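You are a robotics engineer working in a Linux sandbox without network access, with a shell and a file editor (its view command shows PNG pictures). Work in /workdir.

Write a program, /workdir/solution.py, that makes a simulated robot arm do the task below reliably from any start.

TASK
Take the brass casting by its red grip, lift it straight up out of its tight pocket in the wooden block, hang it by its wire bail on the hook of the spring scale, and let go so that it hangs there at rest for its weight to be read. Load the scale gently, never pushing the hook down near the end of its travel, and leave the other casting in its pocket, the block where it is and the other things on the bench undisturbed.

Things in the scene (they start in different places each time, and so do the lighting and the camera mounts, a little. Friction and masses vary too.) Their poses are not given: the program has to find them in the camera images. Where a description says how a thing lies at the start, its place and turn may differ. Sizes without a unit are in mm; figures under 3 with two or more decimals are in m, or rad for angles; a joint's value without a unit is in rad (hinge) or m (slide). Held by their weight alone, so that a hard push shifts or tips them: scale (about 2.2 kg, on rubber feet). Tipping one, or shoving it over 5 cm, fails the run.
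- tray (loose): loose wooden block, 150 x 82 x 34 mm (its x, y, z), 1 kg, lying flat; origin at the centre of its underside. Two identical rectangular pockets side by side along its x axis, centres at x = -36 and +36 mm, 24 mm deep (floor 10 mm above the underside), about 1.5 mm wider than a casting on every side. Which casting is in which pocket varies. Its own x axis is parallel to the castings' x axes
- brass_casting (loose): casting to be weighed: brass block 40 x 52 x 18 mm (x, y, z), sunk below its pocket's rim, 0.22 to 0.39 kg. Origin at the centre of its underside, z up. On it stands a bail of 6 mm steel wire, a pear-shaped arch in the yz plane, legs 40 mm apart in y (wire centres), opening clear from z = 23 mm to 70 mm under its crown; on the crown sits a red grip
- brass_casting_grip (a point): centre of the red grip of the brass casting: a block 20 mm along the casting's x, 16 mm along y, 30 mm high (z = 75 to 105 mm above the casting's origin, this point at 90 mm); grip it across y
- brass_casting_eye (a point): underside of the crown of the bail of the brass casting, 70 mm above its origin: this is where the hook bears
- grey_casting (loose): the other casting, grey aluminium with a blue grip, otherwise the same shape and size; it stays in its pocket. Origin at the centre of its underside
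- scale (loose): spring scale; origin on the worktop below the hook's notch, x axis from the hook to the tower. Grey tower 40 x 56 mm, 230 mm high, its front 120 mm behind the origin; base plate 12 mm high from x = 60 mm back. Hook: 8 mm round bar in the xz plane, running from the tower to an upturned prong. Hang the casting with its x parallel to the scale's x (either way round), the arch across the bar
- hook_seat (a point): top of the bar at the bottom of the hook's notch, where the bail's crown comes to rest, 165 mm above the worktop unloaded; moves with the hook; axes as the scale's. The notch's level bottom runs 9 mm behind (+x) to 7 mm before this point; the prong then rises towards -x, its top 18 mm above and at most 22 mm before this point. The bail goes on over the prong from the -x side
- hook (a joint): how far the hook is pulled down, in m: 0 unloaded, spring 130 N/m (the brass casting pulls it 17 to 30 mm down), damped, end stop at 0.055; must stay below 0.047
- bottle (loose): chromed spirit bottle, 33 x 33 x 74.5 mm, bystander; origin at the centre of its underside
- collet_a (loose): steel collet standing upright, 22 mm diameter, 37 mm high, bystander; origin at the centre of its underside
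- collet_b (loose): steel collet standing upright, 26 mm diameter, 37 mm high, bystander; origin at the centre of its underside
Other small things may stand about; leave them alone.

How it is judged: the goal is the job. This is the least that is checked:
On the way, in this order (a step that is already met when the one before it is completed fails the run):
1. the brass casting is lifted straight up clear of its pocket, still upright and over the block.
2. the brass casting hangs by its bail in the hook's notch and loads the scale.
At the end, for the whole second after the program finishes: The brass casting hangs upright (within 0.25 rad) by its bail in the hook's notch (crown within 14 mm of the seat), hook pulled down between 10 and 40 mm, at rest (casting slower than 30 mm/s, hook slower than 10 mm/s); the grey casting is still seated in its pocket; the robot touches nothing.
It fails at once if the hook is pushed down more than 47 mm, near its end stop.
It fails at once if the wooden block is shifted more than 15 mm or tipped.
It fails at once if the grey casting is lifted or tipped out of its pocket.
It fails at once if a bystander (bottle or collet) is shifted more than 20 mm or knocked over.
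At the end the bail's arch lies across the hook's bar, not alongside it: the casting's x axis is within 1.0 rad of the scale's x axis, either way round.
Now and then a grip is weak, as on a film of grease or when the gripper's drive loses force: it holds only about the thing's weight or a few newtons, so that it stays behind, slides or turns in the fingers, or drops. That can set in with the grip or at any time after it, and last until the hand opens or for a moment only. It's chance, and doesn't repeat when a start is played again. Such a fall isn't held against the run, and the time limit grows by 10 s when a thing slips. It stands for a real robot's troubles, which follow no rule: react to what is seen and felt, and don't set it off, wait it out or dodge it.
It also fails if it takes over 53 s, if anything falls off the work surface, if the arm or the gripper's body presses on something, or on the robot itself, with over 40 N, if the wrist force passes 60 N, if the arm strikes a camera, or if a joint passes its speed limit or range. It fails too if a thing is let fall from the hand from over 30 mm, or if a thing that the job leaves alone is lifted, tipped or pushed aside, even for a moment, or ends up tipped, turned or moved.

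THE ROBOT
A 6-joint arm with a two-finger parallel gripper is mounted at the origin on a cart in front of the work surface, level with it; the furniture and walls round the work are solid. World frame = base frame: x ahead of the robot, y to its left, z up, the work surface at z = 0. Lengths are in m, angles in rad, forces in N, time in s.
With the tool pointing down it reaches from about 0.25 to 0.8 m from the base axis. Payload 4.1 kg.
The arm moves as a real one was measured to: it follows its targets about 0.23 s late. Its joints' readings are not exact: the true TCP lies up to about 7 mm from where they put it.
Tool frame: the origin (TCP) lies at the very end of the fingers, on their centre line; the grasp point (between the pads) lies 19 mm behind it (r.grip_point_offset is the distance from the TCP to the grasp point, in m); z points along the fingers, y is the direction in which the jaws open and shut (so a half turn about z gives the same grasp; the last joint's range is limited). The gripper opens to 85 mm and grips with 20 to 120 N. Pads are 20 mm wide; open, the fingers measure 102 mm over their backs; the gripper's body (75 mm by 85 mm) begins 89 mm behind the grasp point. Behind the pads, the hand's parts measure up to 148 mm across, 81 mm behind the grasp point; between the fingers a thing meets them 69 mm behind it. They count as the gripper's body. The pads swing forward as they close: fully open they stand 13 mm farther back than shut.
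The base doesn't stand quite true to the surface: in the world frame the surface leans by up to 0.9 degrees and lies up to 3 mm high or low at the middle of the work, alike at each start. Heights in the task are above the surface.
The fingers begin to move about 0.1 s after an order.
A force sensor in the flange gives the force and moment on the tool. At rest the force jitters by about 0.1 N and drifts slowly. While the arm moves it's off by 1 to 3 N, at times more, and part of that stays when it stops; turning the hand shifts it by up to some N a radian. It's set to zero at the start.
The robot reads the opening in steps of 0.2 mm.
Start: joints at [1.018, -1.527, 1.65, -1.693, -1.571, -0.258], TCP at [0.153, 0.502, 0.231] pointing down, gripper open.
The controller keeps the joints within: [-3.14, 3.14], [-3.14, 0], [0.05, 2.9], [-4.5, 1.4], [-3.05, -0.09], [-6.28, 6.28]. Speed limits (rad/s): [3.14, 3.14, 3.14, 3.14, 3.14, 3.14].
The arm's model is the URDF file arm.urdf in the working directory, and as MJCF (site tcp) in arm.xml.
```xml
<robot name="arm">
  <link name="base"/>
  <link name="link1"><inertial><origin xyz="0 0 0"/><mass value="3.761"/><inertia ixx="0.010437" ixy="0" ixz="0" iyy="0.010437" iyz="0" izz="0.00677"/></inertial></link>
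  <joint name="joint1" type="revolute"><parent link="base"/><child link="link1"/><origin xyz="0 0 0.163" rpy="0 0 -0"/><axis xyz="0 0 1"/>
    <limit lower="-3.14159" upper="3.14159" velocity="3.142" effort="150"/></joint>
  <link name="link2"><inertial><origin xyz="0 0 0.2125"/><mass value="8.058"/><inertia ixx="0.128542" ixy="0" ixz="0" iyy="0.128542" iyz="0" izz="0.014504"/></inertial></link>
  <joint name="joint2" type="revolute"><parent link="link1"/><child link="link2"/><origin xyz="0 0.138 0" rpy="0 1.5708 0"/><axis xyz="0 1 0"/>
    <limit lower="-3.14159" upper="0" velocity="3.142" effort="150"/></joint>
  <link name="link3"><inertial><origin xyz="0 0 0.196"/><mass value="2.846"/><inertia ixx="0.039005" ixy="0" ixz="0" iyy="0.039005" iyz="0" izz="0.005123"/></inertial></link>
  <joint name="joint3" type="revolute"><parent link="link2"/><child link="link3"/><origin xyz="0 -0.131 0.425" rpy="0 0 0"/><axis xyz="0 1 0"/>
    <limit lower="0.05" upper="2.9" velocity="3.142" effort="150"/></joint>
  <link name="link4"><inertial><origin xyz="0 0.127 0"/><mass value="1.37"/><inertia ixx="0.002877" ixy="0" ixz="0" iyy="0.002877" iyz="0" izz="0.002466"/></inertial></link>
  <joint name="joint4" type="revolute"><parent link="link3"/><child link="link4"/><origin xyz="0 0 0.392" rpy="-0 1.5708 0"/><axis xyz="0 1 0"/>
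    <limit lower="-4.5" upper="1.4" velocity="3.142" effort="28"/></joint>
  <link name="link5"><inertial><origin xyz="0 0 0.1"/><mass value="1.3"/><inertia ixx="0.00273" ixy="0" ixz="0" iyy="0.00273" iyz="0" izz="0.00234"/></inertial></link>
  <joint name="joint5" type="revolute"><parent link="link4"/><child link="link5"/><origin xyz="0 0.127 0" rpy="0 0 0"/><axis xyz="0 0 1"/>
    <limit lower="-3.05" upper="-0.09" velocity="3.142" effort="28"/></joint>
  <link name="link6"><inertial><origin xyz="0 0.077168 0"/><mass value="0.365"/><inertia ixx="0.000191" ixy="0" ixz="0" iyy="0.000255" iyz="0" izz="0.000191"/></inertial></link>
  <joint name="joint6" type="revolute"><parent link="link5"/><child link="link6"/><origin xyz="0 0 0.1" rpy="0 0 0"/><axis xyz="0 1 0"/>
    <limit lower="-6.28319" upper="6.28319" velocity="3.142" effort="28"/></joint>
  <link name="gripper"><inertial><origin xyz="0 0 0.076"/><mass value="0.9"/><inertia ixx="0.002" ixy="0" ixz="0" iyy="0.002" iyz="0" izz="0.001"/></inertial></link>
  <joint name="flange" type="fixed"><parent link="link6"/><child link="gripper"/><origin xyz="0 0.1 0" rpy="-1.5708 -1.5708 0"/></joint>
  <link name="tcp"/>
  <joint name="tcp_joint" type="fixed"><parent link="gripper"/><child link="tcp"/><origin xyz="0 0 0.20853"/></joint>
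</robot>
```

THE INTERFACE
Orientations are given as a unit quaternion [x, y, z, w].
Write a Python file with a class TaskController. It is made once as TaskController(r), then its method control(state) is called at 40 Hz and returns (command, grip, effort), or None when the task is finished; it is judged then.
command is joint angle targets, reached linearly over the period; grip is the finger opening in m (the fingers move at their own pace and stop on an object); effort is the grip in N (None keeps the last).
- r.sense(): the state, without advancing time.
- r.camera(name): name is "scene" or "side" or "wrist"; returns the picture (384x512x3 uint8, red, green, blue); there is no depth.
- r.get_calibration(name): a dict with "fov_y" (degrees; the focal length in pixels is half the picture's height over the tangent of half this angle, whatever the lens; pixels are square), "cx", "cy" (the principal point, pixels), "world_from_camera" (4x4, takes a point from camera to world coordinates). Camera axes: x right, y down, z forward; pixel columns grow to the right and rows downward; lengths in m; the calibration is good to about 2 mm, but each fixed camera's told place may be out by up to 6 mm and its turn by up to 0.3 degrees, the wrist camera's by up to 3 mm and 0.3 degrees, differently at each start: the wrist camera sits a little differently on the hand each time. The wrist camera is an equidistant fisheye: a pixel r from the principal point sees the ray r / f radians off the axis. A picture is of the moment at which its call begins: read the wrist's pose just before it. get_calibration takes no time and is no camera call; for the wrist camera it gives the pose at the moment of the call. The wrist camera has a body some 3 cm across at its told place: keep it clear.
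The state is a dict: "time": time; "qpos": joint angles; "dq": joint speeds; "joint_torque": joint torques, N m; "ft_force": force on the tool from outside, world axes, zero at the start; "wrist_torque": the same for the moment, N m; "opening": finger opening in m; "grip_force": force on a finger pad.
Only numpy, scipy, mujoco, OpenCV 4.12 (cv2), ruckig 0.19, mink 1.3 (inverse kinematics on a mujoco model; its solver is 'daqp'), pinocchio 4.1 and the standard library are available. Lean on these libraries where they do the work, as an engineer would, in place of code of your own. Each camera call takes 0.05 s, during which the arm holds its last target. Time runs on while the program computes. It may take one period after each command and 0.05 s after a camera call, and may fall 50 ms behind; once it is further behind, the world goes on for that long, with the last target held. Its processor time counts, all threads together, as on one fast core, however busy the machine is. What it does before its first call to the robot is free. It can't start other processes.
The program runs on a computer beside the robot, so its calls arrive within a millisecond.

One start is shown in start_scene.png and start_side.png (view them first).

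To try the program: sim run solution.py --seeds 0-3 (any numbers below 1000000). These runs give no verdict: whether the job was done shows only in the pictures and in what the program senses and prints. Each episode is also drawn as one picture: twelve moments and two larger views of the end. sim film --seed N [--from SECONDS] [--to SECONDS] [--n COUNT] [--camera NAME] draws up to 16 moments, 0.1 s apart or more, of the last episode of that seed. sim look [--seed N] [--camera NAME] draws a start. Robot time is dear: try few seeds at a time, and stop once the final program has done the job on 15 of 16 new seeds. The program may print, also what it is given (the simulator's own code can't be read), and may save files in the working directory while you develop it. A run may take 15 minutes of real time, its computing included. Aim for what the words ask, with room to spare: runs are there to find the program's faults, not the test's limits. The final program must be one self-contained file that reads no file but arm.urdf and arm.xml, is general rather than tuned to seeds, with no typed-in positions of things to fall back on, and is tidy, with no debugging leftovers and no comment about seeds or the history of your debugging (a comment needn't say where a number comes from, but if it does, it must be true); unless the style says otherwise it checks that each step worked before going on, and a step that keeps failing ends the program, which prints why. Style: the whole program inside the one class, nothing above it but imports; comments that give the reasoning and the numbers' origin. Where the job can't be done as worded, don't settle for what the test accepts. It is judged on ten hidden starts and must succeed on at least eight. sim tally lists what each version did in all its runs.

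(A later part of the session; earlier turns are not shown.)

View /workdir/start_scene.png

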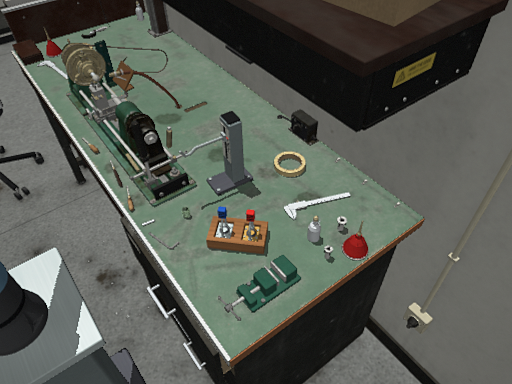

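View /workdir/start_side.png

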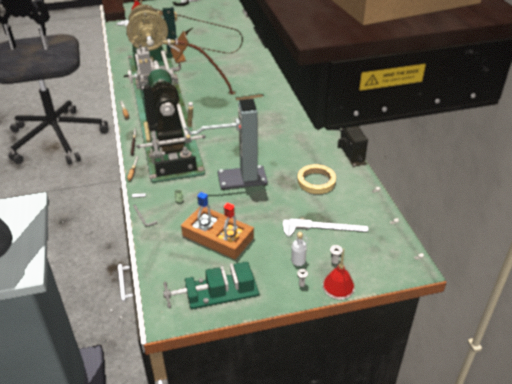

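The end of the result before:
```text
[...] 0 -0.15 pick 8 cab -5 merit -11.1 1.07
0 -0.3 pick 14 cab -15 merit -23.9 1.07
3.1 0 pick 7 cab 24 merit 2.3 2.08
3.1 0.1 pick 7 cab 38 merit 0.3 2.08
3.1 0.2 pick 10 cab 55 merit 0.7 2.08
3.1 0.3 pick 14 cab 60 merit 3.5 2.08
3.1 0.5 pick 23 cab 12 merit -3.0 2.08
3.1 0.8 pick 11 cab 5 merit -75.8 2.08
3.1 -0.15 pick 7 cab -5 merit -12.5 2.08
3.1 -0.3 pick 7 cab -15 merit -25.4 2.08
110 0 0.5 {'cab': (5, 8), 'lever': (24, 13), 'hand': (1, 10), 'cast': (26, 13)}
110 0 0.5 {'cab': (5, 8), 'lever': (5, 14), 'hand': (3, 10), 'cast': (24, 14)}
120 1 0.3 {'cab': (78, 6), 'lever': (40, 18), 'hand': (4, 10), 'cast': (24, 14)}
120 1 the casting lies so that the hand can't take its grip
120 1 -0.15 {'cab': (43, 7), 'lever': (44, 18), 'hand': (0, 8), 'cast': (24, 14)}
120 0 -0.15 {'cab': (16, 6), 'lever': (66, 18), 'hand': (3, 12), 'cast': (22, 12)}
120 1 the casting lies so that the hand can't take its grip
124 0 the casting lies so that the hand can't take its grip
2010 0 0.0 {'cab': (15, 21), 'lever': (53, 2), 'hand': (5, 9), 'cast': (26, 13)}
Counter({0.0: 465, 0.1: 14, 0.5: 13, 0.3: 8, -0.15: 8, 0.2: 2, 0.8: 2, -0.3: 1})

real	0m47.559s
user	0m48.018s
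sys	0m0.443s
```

```bash
cd /workdir; cp $(ls -t pics/film_*_2011.png | head -1) m2.png; sim run solution.py --seeds 2010 | grep -v drawn; sim run solution.py --seeds 3001-3008 | grep -v -e drawn -e printed
```

View /workdir/m2.png

```text
seed 2010: ran (28.87 s, 0.27 s of it while the program computed)
  peaks (forces smoothed over 0.04 s; joint_speed as a share of its limit): {'wrist_N': 6.05, 'joint_speed': 0.56}
  printed:
    The casting hangs at rest in the notch.
1 run
seed 3001: ran (28.78 s, 0.28 s of it while the program computed)
  peaks (forces smoothed over 0.04 s; joint_speed as a share of its limit): {'wrist_N': 7.87, 'joint_speed': 0.56}
    The casting hangs at rest in the notch.
seed 3002: ran (51.58 s, 0.42 s of it while the program computed)
  peaks (forces smoothed over 0.04 s; joint_speed as a share of its limit): {'wrist_N': 6.54, 'joint_speed': 0.56}
    Looking for the casting again: it slid in the fingers.
    Looking for the casting again: it slid in the fingers.
    The casting hangs at rest in the notch.
seed 3003: ran (29.42 s, 0.27 s of it while the program computed)
  peaks (forces smoothed over 0.04 s; joint_speed as a share of its limit): {'wrist_N': 5.11, 'joint_speed': 0.57}
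    The casting hangs at rest in the notch.
seed 3004: ran (29.19 s, 0.27 s of it while the program computed)
  peaks (forces smoothed over 0.04 s; joint_speed as a share of its limit): {'wrist_N': 7.62, 'joint_speed': 0.56}
    The casting hangs at rest in the notch.
seed 3005: ran (28.43 s, 0.23 s of it while the program computed)
  peaks (forces smoothed over 0.04 s; joint_speed as a share of its limit): {'wrist_N': 7.87, 'joint_speed': 0.56}
    The casting hangs at rest in the notch.
seed 3006: ran (28.87 s, 0.25 s of it while the program computed)
  peaks (forces smoothed over 0.04 s; joint_speed as a share of its limit): {'wrist_N': 4.65, 'joint_speed': 0.57}
    The casting hangs at rest in the notch.
seed 3007: ran (30.77 s, 0.27 s of it while the program computed)
  peaks (forces smoothed over 0.04 s; joint_speed as a share of its limit): {'wrist_N': 5.67, 'joint_speed': 0.56}
    The casting hangs at rest in the notch.
seed 3008: ran (29.7 s, 0.28 s of it while the program computed)
  peaks (forces smoothed over 0.04 s; joint_speed as a share of its limit): {'wrist_N': 6.14, 'joint_speed': 0.56}
    The casting hangs at rest in the notch.
8 run
```

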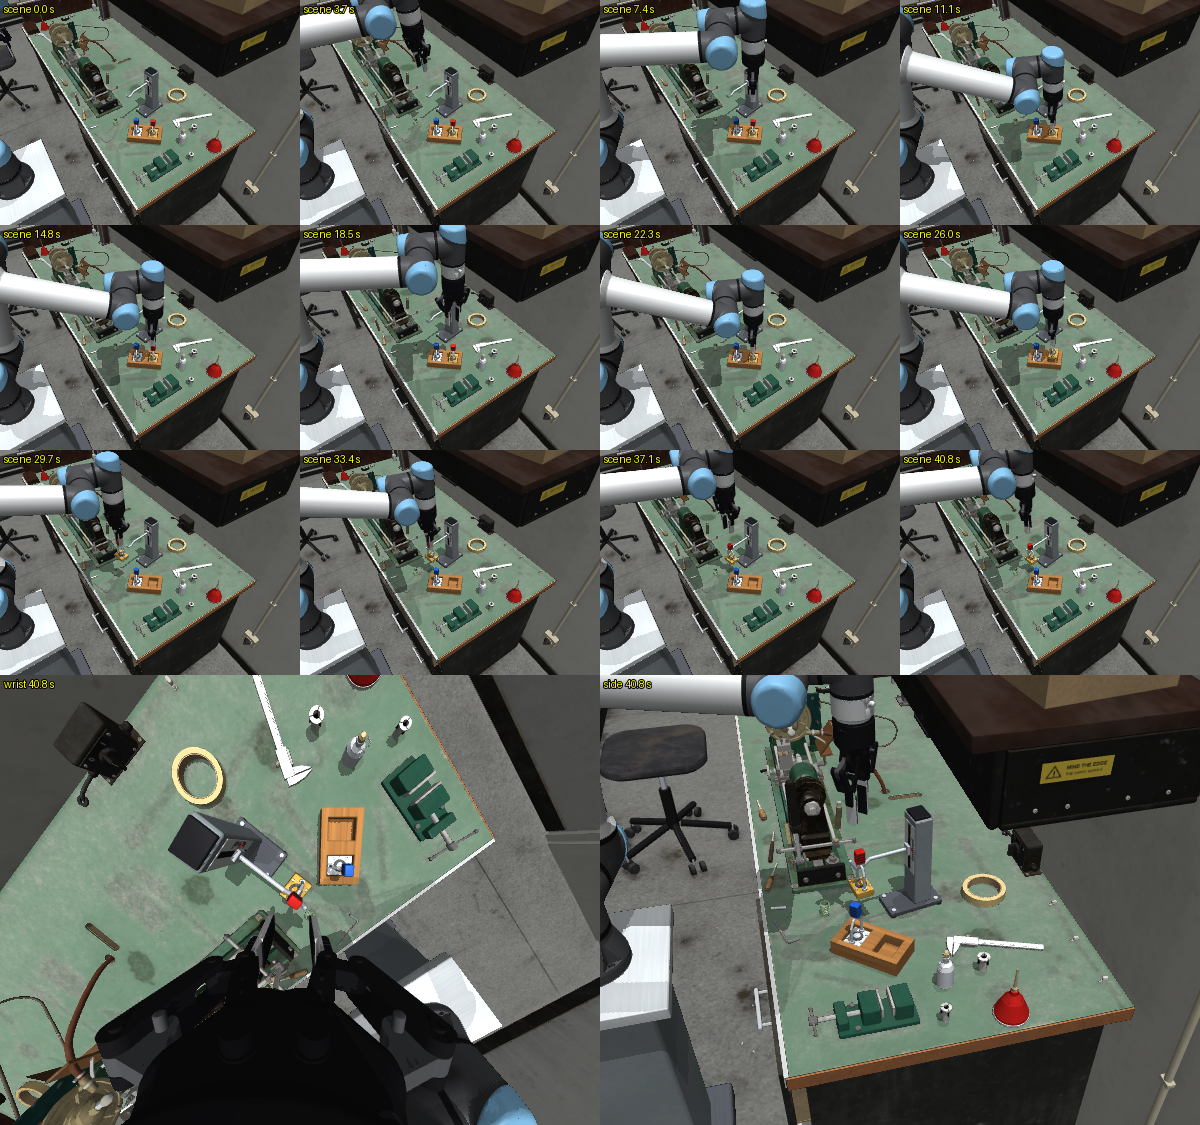

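```bash
cd /workdir; for a in "12 16" "22.5 27" "33.5 38"; do set -- $a; f=$(sim film --seed 3002 --from $1 --to $2 --n 8 --camera side | awk '{print $2}'); cp $f f_$1.png; done; python - <<'E'
import cv2,numpy as np
rows=[]
for n in ('12','22.5','33.5'):
    im=cv2.imread(f'f_{n}.png'); T=[im[r*300:(r+1)*300,c*400:(c+1)*400] for r in range(3) for c in range(3)][:8]
    rows.append(np.hstack([cv2.resize(t[110:230,130:210],None,fx=3,fy=3,interpolation=cv2.INTER_CUBIC) for t in T]))
cv2.imwrite('m2.png',np.vstack(rows))
E
sim run solution.py --seeds 3009-3016 | grep -v -e drawn -e printed; python - <<'E'
import cv2,glob,numpy as np,os
ims=[]
for s in range(3001,3017):
    f=max(glob.glob(f'pics/film_*_{s}.png'),key=os.path.getmtime); im=cv2.imread(f)[675+60:675+380,600+130:600+480]
    im=cv2.resize(im,None,fx=1.4,fy=1.4,interpolation=cv2.INTER_CUBIC); cv2.putText(im,str(s),(5,25),0,.8,(0,255,255),2); ims.append(im)
cv2.imwrite('m.png',np.vstack([np.hstack(ims[i:i+4]) for i in range(0,16,4)]))
E
```

View /workdir/m2.png

View /workdir/m.png

```text
seed 3009: ran (39.92 s, 0.32 s of it while the program computed)
  peaks (forces smoothed over 0.04 s; joint_speed as a share of its limit): {'wrist_N': 6.76, 'joint_speed': 0.56}
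    Looking for the casting again: it dropped out of the fingers.
    The casting hangs at rest in the notch.
seed 3010: ran (29.22 s, 0.27 s of it while the program computed)
  peaks (forces smoothed over 0.04 s; joint_speed as a share of its limit): {'wrist_N': 7.77, 'joint_speed': 0.56}
    The casting hangs at rest in the notch.
seed 3011: ran (40.46 s, 0.36 s of it while the program computed)
  peaks (forces smoothed over 0.04 s; joint_speed as a share of its limit): {'wrist_N': 7.37, 'joint_speed': 0.56}
    Looking for the casting again: it dropped out of the fingers.
    The casting hangs at rest in the notch.
seed 3012: ran (29.73 s, 0.26 s of it while the program computed)
  peaks (forces smoothed over 0.04 s; joint_speed as a share of its limit): {'wrist_N': 5.86, 'joint_speed': 0.56}
    The casting hangs at rest in the notch.
seed 3013: ran (29.6 s, 0.28 s of it while the program computed)
  peaks (forces smoothed over 0.04 s; joint_speed as a share of its limit): {'wrist_N': 6.13, 'joint_speed': 0.56}
    The casting hangs at rest in the notch.
seed 3014: ran (29.06 s, 0.21 s of it while the program computed)
  peaks (forces smoothed over 0.04 s; joint_speed as a share of its limit): {'wrist_N': 6.84, 'joint_speed': 0.56}
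    The casting hangs at rest in the notch.
seed 3015: ran (29.31 s, 0.21 s of it while the program computed)
  peaks (forces smoothed over 0.04 s; joint_speed as a share of its limit): {'wrist_N': 7.01, 'joint_speed': 0.56}
    The casting hangs at rest in the notch.
seed 3016: ran (29.47 s, 0.27 s of it while the program computed)
  peaks (forces smoothed over 0.04 s; joint_speed as a share of its limit): {'wrist_N': 5.04, 'joint_speed': 0.57}
    The casting hangs at rest in the notch.
8 run
```

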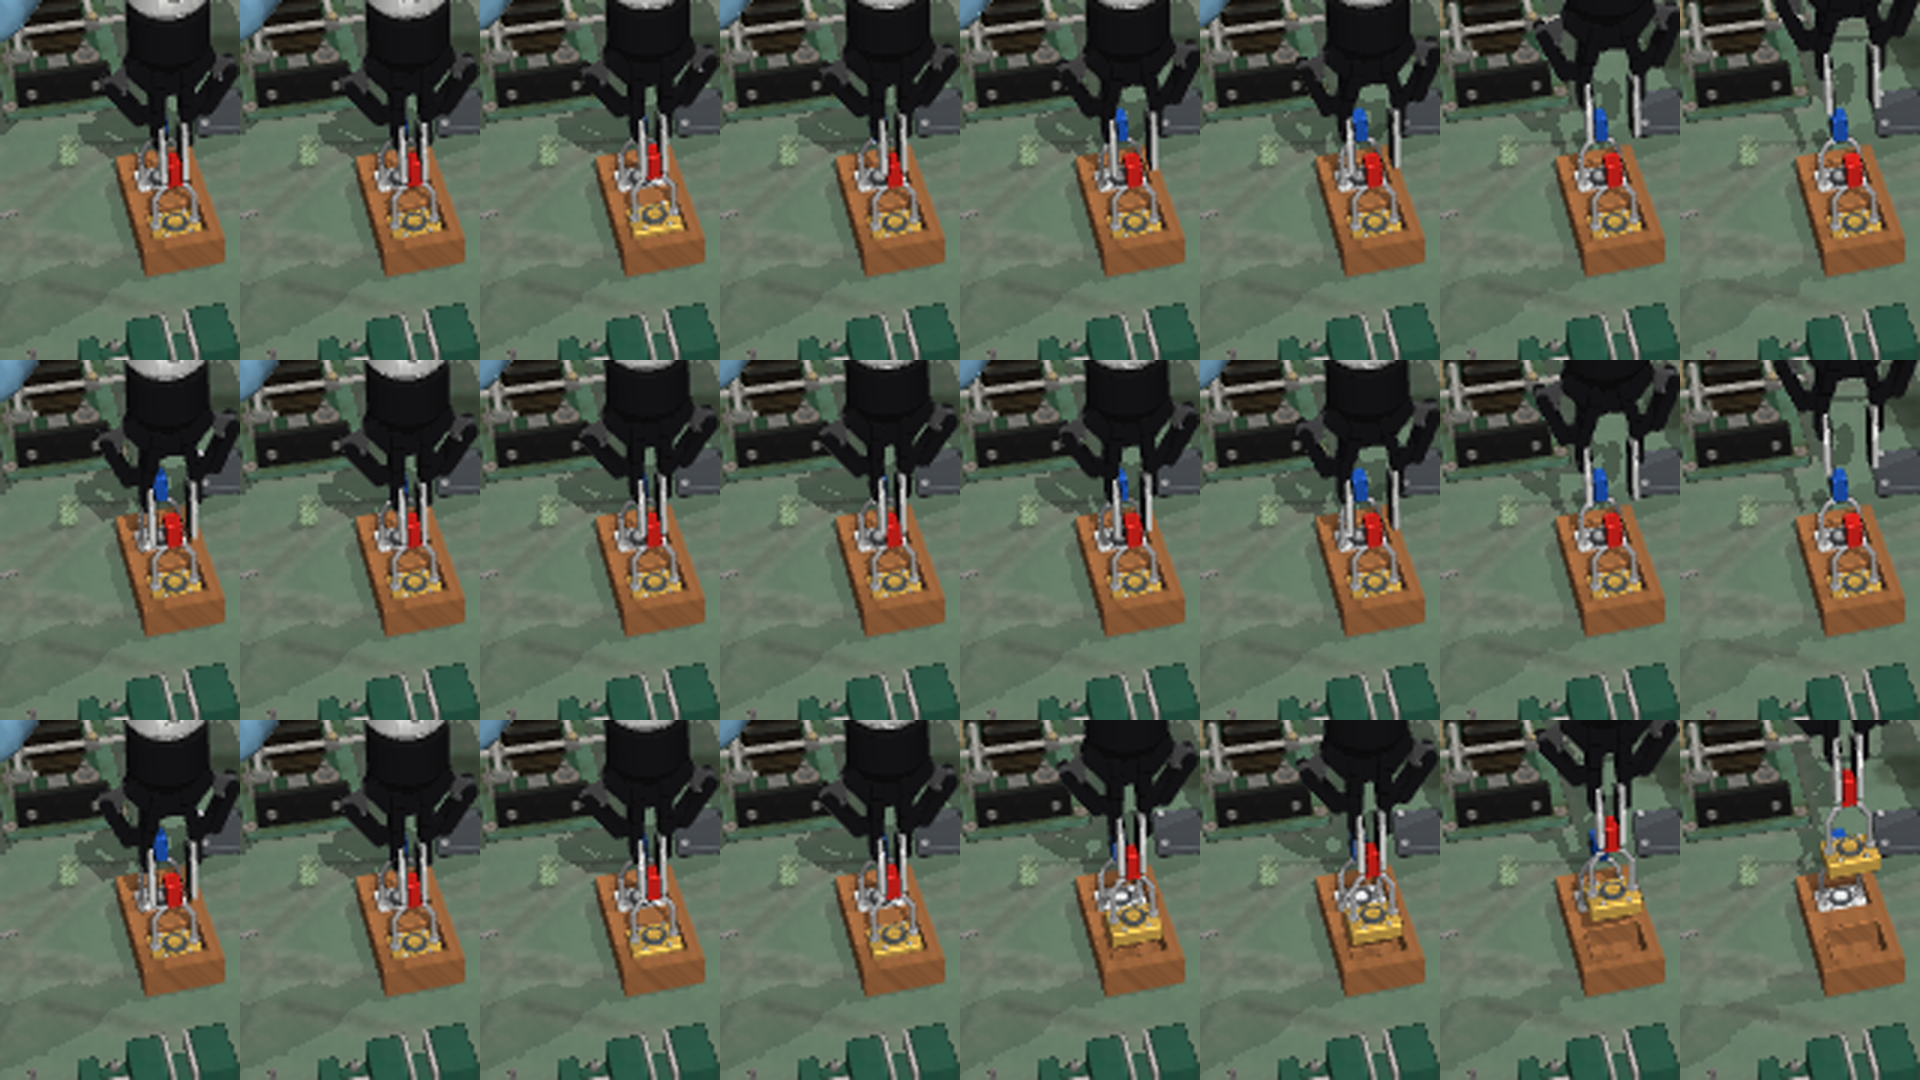

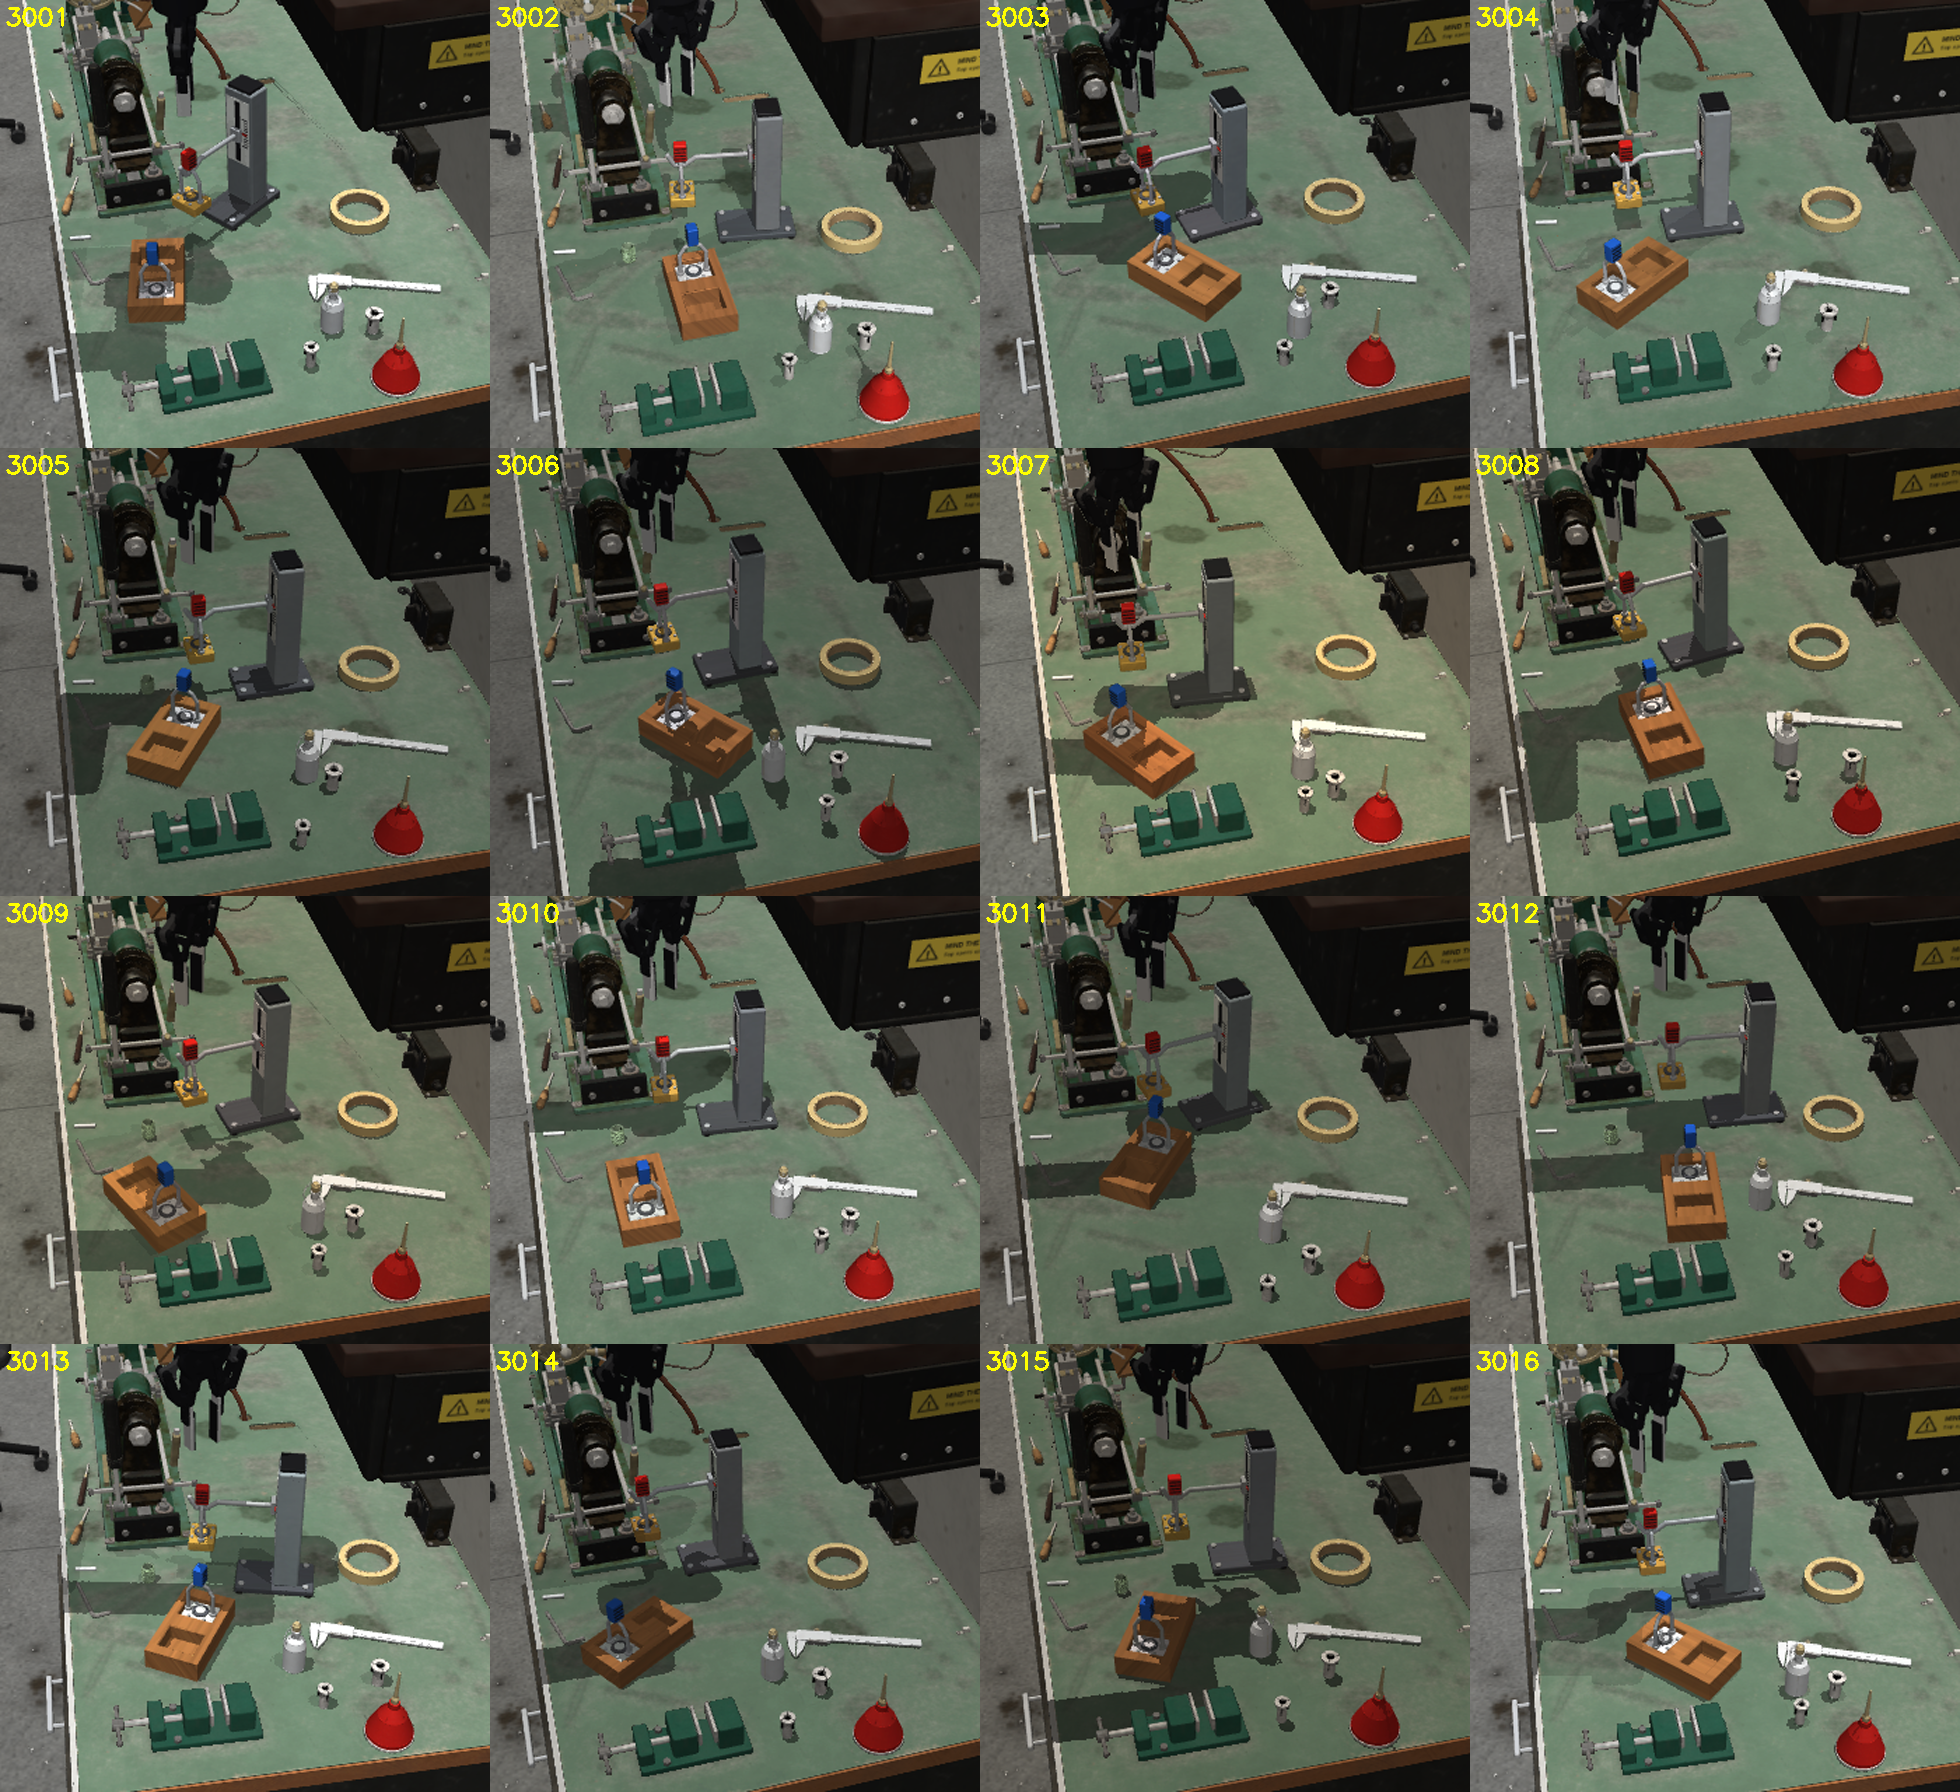

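```bash
cd /workdir; for s in 3009 3011; do f=$(sim film --seed $s --from 12.5 --to 17.5 --n 8 --camera side | awk '{print $2}'); cp $f f_$s.png; done; python - <<'E'
import cv2,numpy as np
rows=[]
for n in ('3009','3011'):
    im=cv2.imread(f'f_{n}.png'); T=[im[r*300:(r+1)*300,c*400:(c+1)*400] for r in range(3) for c in range(3)][:8]
    rows.append(np.hstack([cv2.resize(t[100:230,115:195],None,fx=3,fy=3,interpolation=cv2.INTER_CUBIC) for t in T]))
cv2.imwrite('m2.png',np.vstack(rows))
E
sim tally solution.py; grep -n -i -E "seed|log\(|pickle|open\(|debug" solution.py; wc -l solution.py; awk 'length>120' solution.py
```

View /workdir/m2.png

```text
version 1, p0.py: 2 runs, on seeds 1-2; peak wrist force 0 N, highest fall 0 mm, largest shift of a thing to be left alone 0 mm
version 2, p1.py: 4 runs, on seeds 1-4; peak wrist force 1 N, highest fall 0 mm, largest shift of a thing to be left alone 0 mm
version 3, p2.py: 3 runs, on seeds 2-3,5; peak wrist force 24 N, highest fall 0 mm, largest shift of a thing to be left alone 0 mm
version 4, dev.py: 2 runs, on seeds 1-2; peak wrist force 7 N, highest fall 0 mm, largest shift of a thing to be left alone 0 mm
version 5, dev.py: 6 runs, on seeds 103-104,123,125-126,128; peak wrist force 61 N, highest fall 0 mm, largest shift of a thing to be left alone 0 mm
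version 6, dev.py: 8 runs, on seeds 5,10-14,103-104; peak wrist force 8 N, highest fall 0 mm, largest shift of a thing to be left alone 0 mm
version 7, dev.py: 4 runs, on seeds 5,10-12; peak wrist force 9 N, highest fall 8 mm, largest shift of a thing to be left alone 0 mm
version 8, dev.py: 2 runs, on seeds 11-12; peak wrist force 8 N, highest fall 8 mm, largest shift of a thing to be left alone 0 mm
version 9, dev.py: 1 runs, on seeds 11; peak wrist force 6 N, highest fall 0 mm, largest shift of a thing to be left alone 0 mm
version 10, solution.py: 16 runs, on seeds 2001-2016; peak wrist force 9 N, highest fall 10 mm, largest shift of a thing to be left alone 0 mm
version 11, st.py: 1 runs, on seeds 2010; peak wrist force 0 N, highest fall 0 mm, largest shift of a thing to be left alone 0 mm
version 12, solution.py as it stands: 17 runs, on seeds 2010,3001-3016; peak wrist force 8 N, highest fall 57 mm, largest shift of a thing to be left alone 0 mm
533:            light=np.log(b + 20), blobs={},
815 solution.py
```

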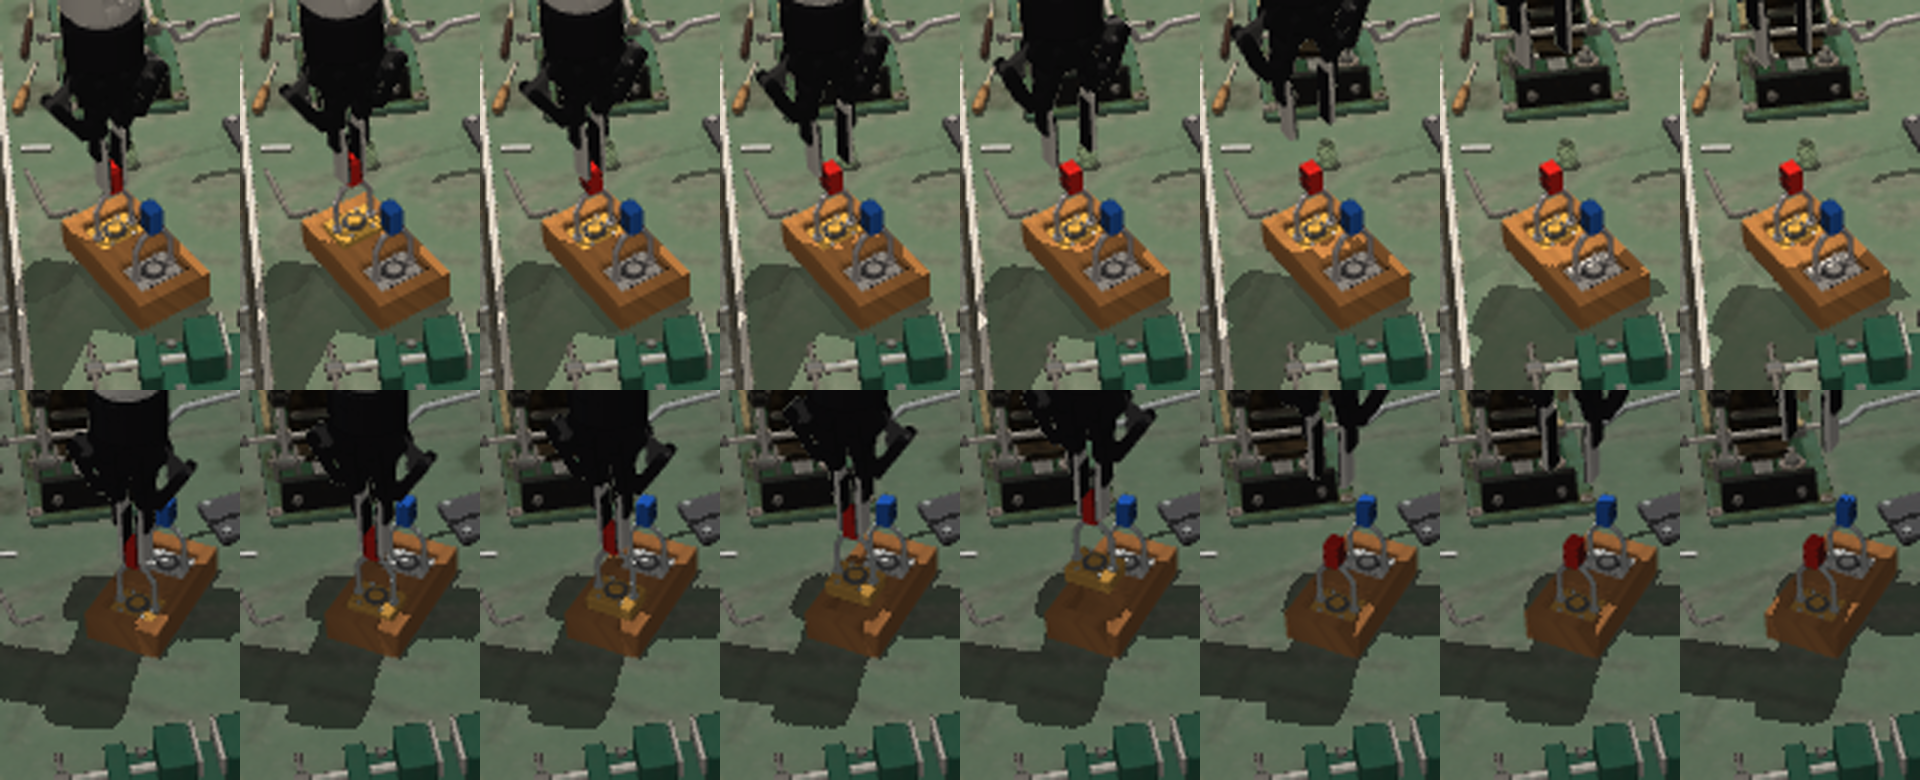

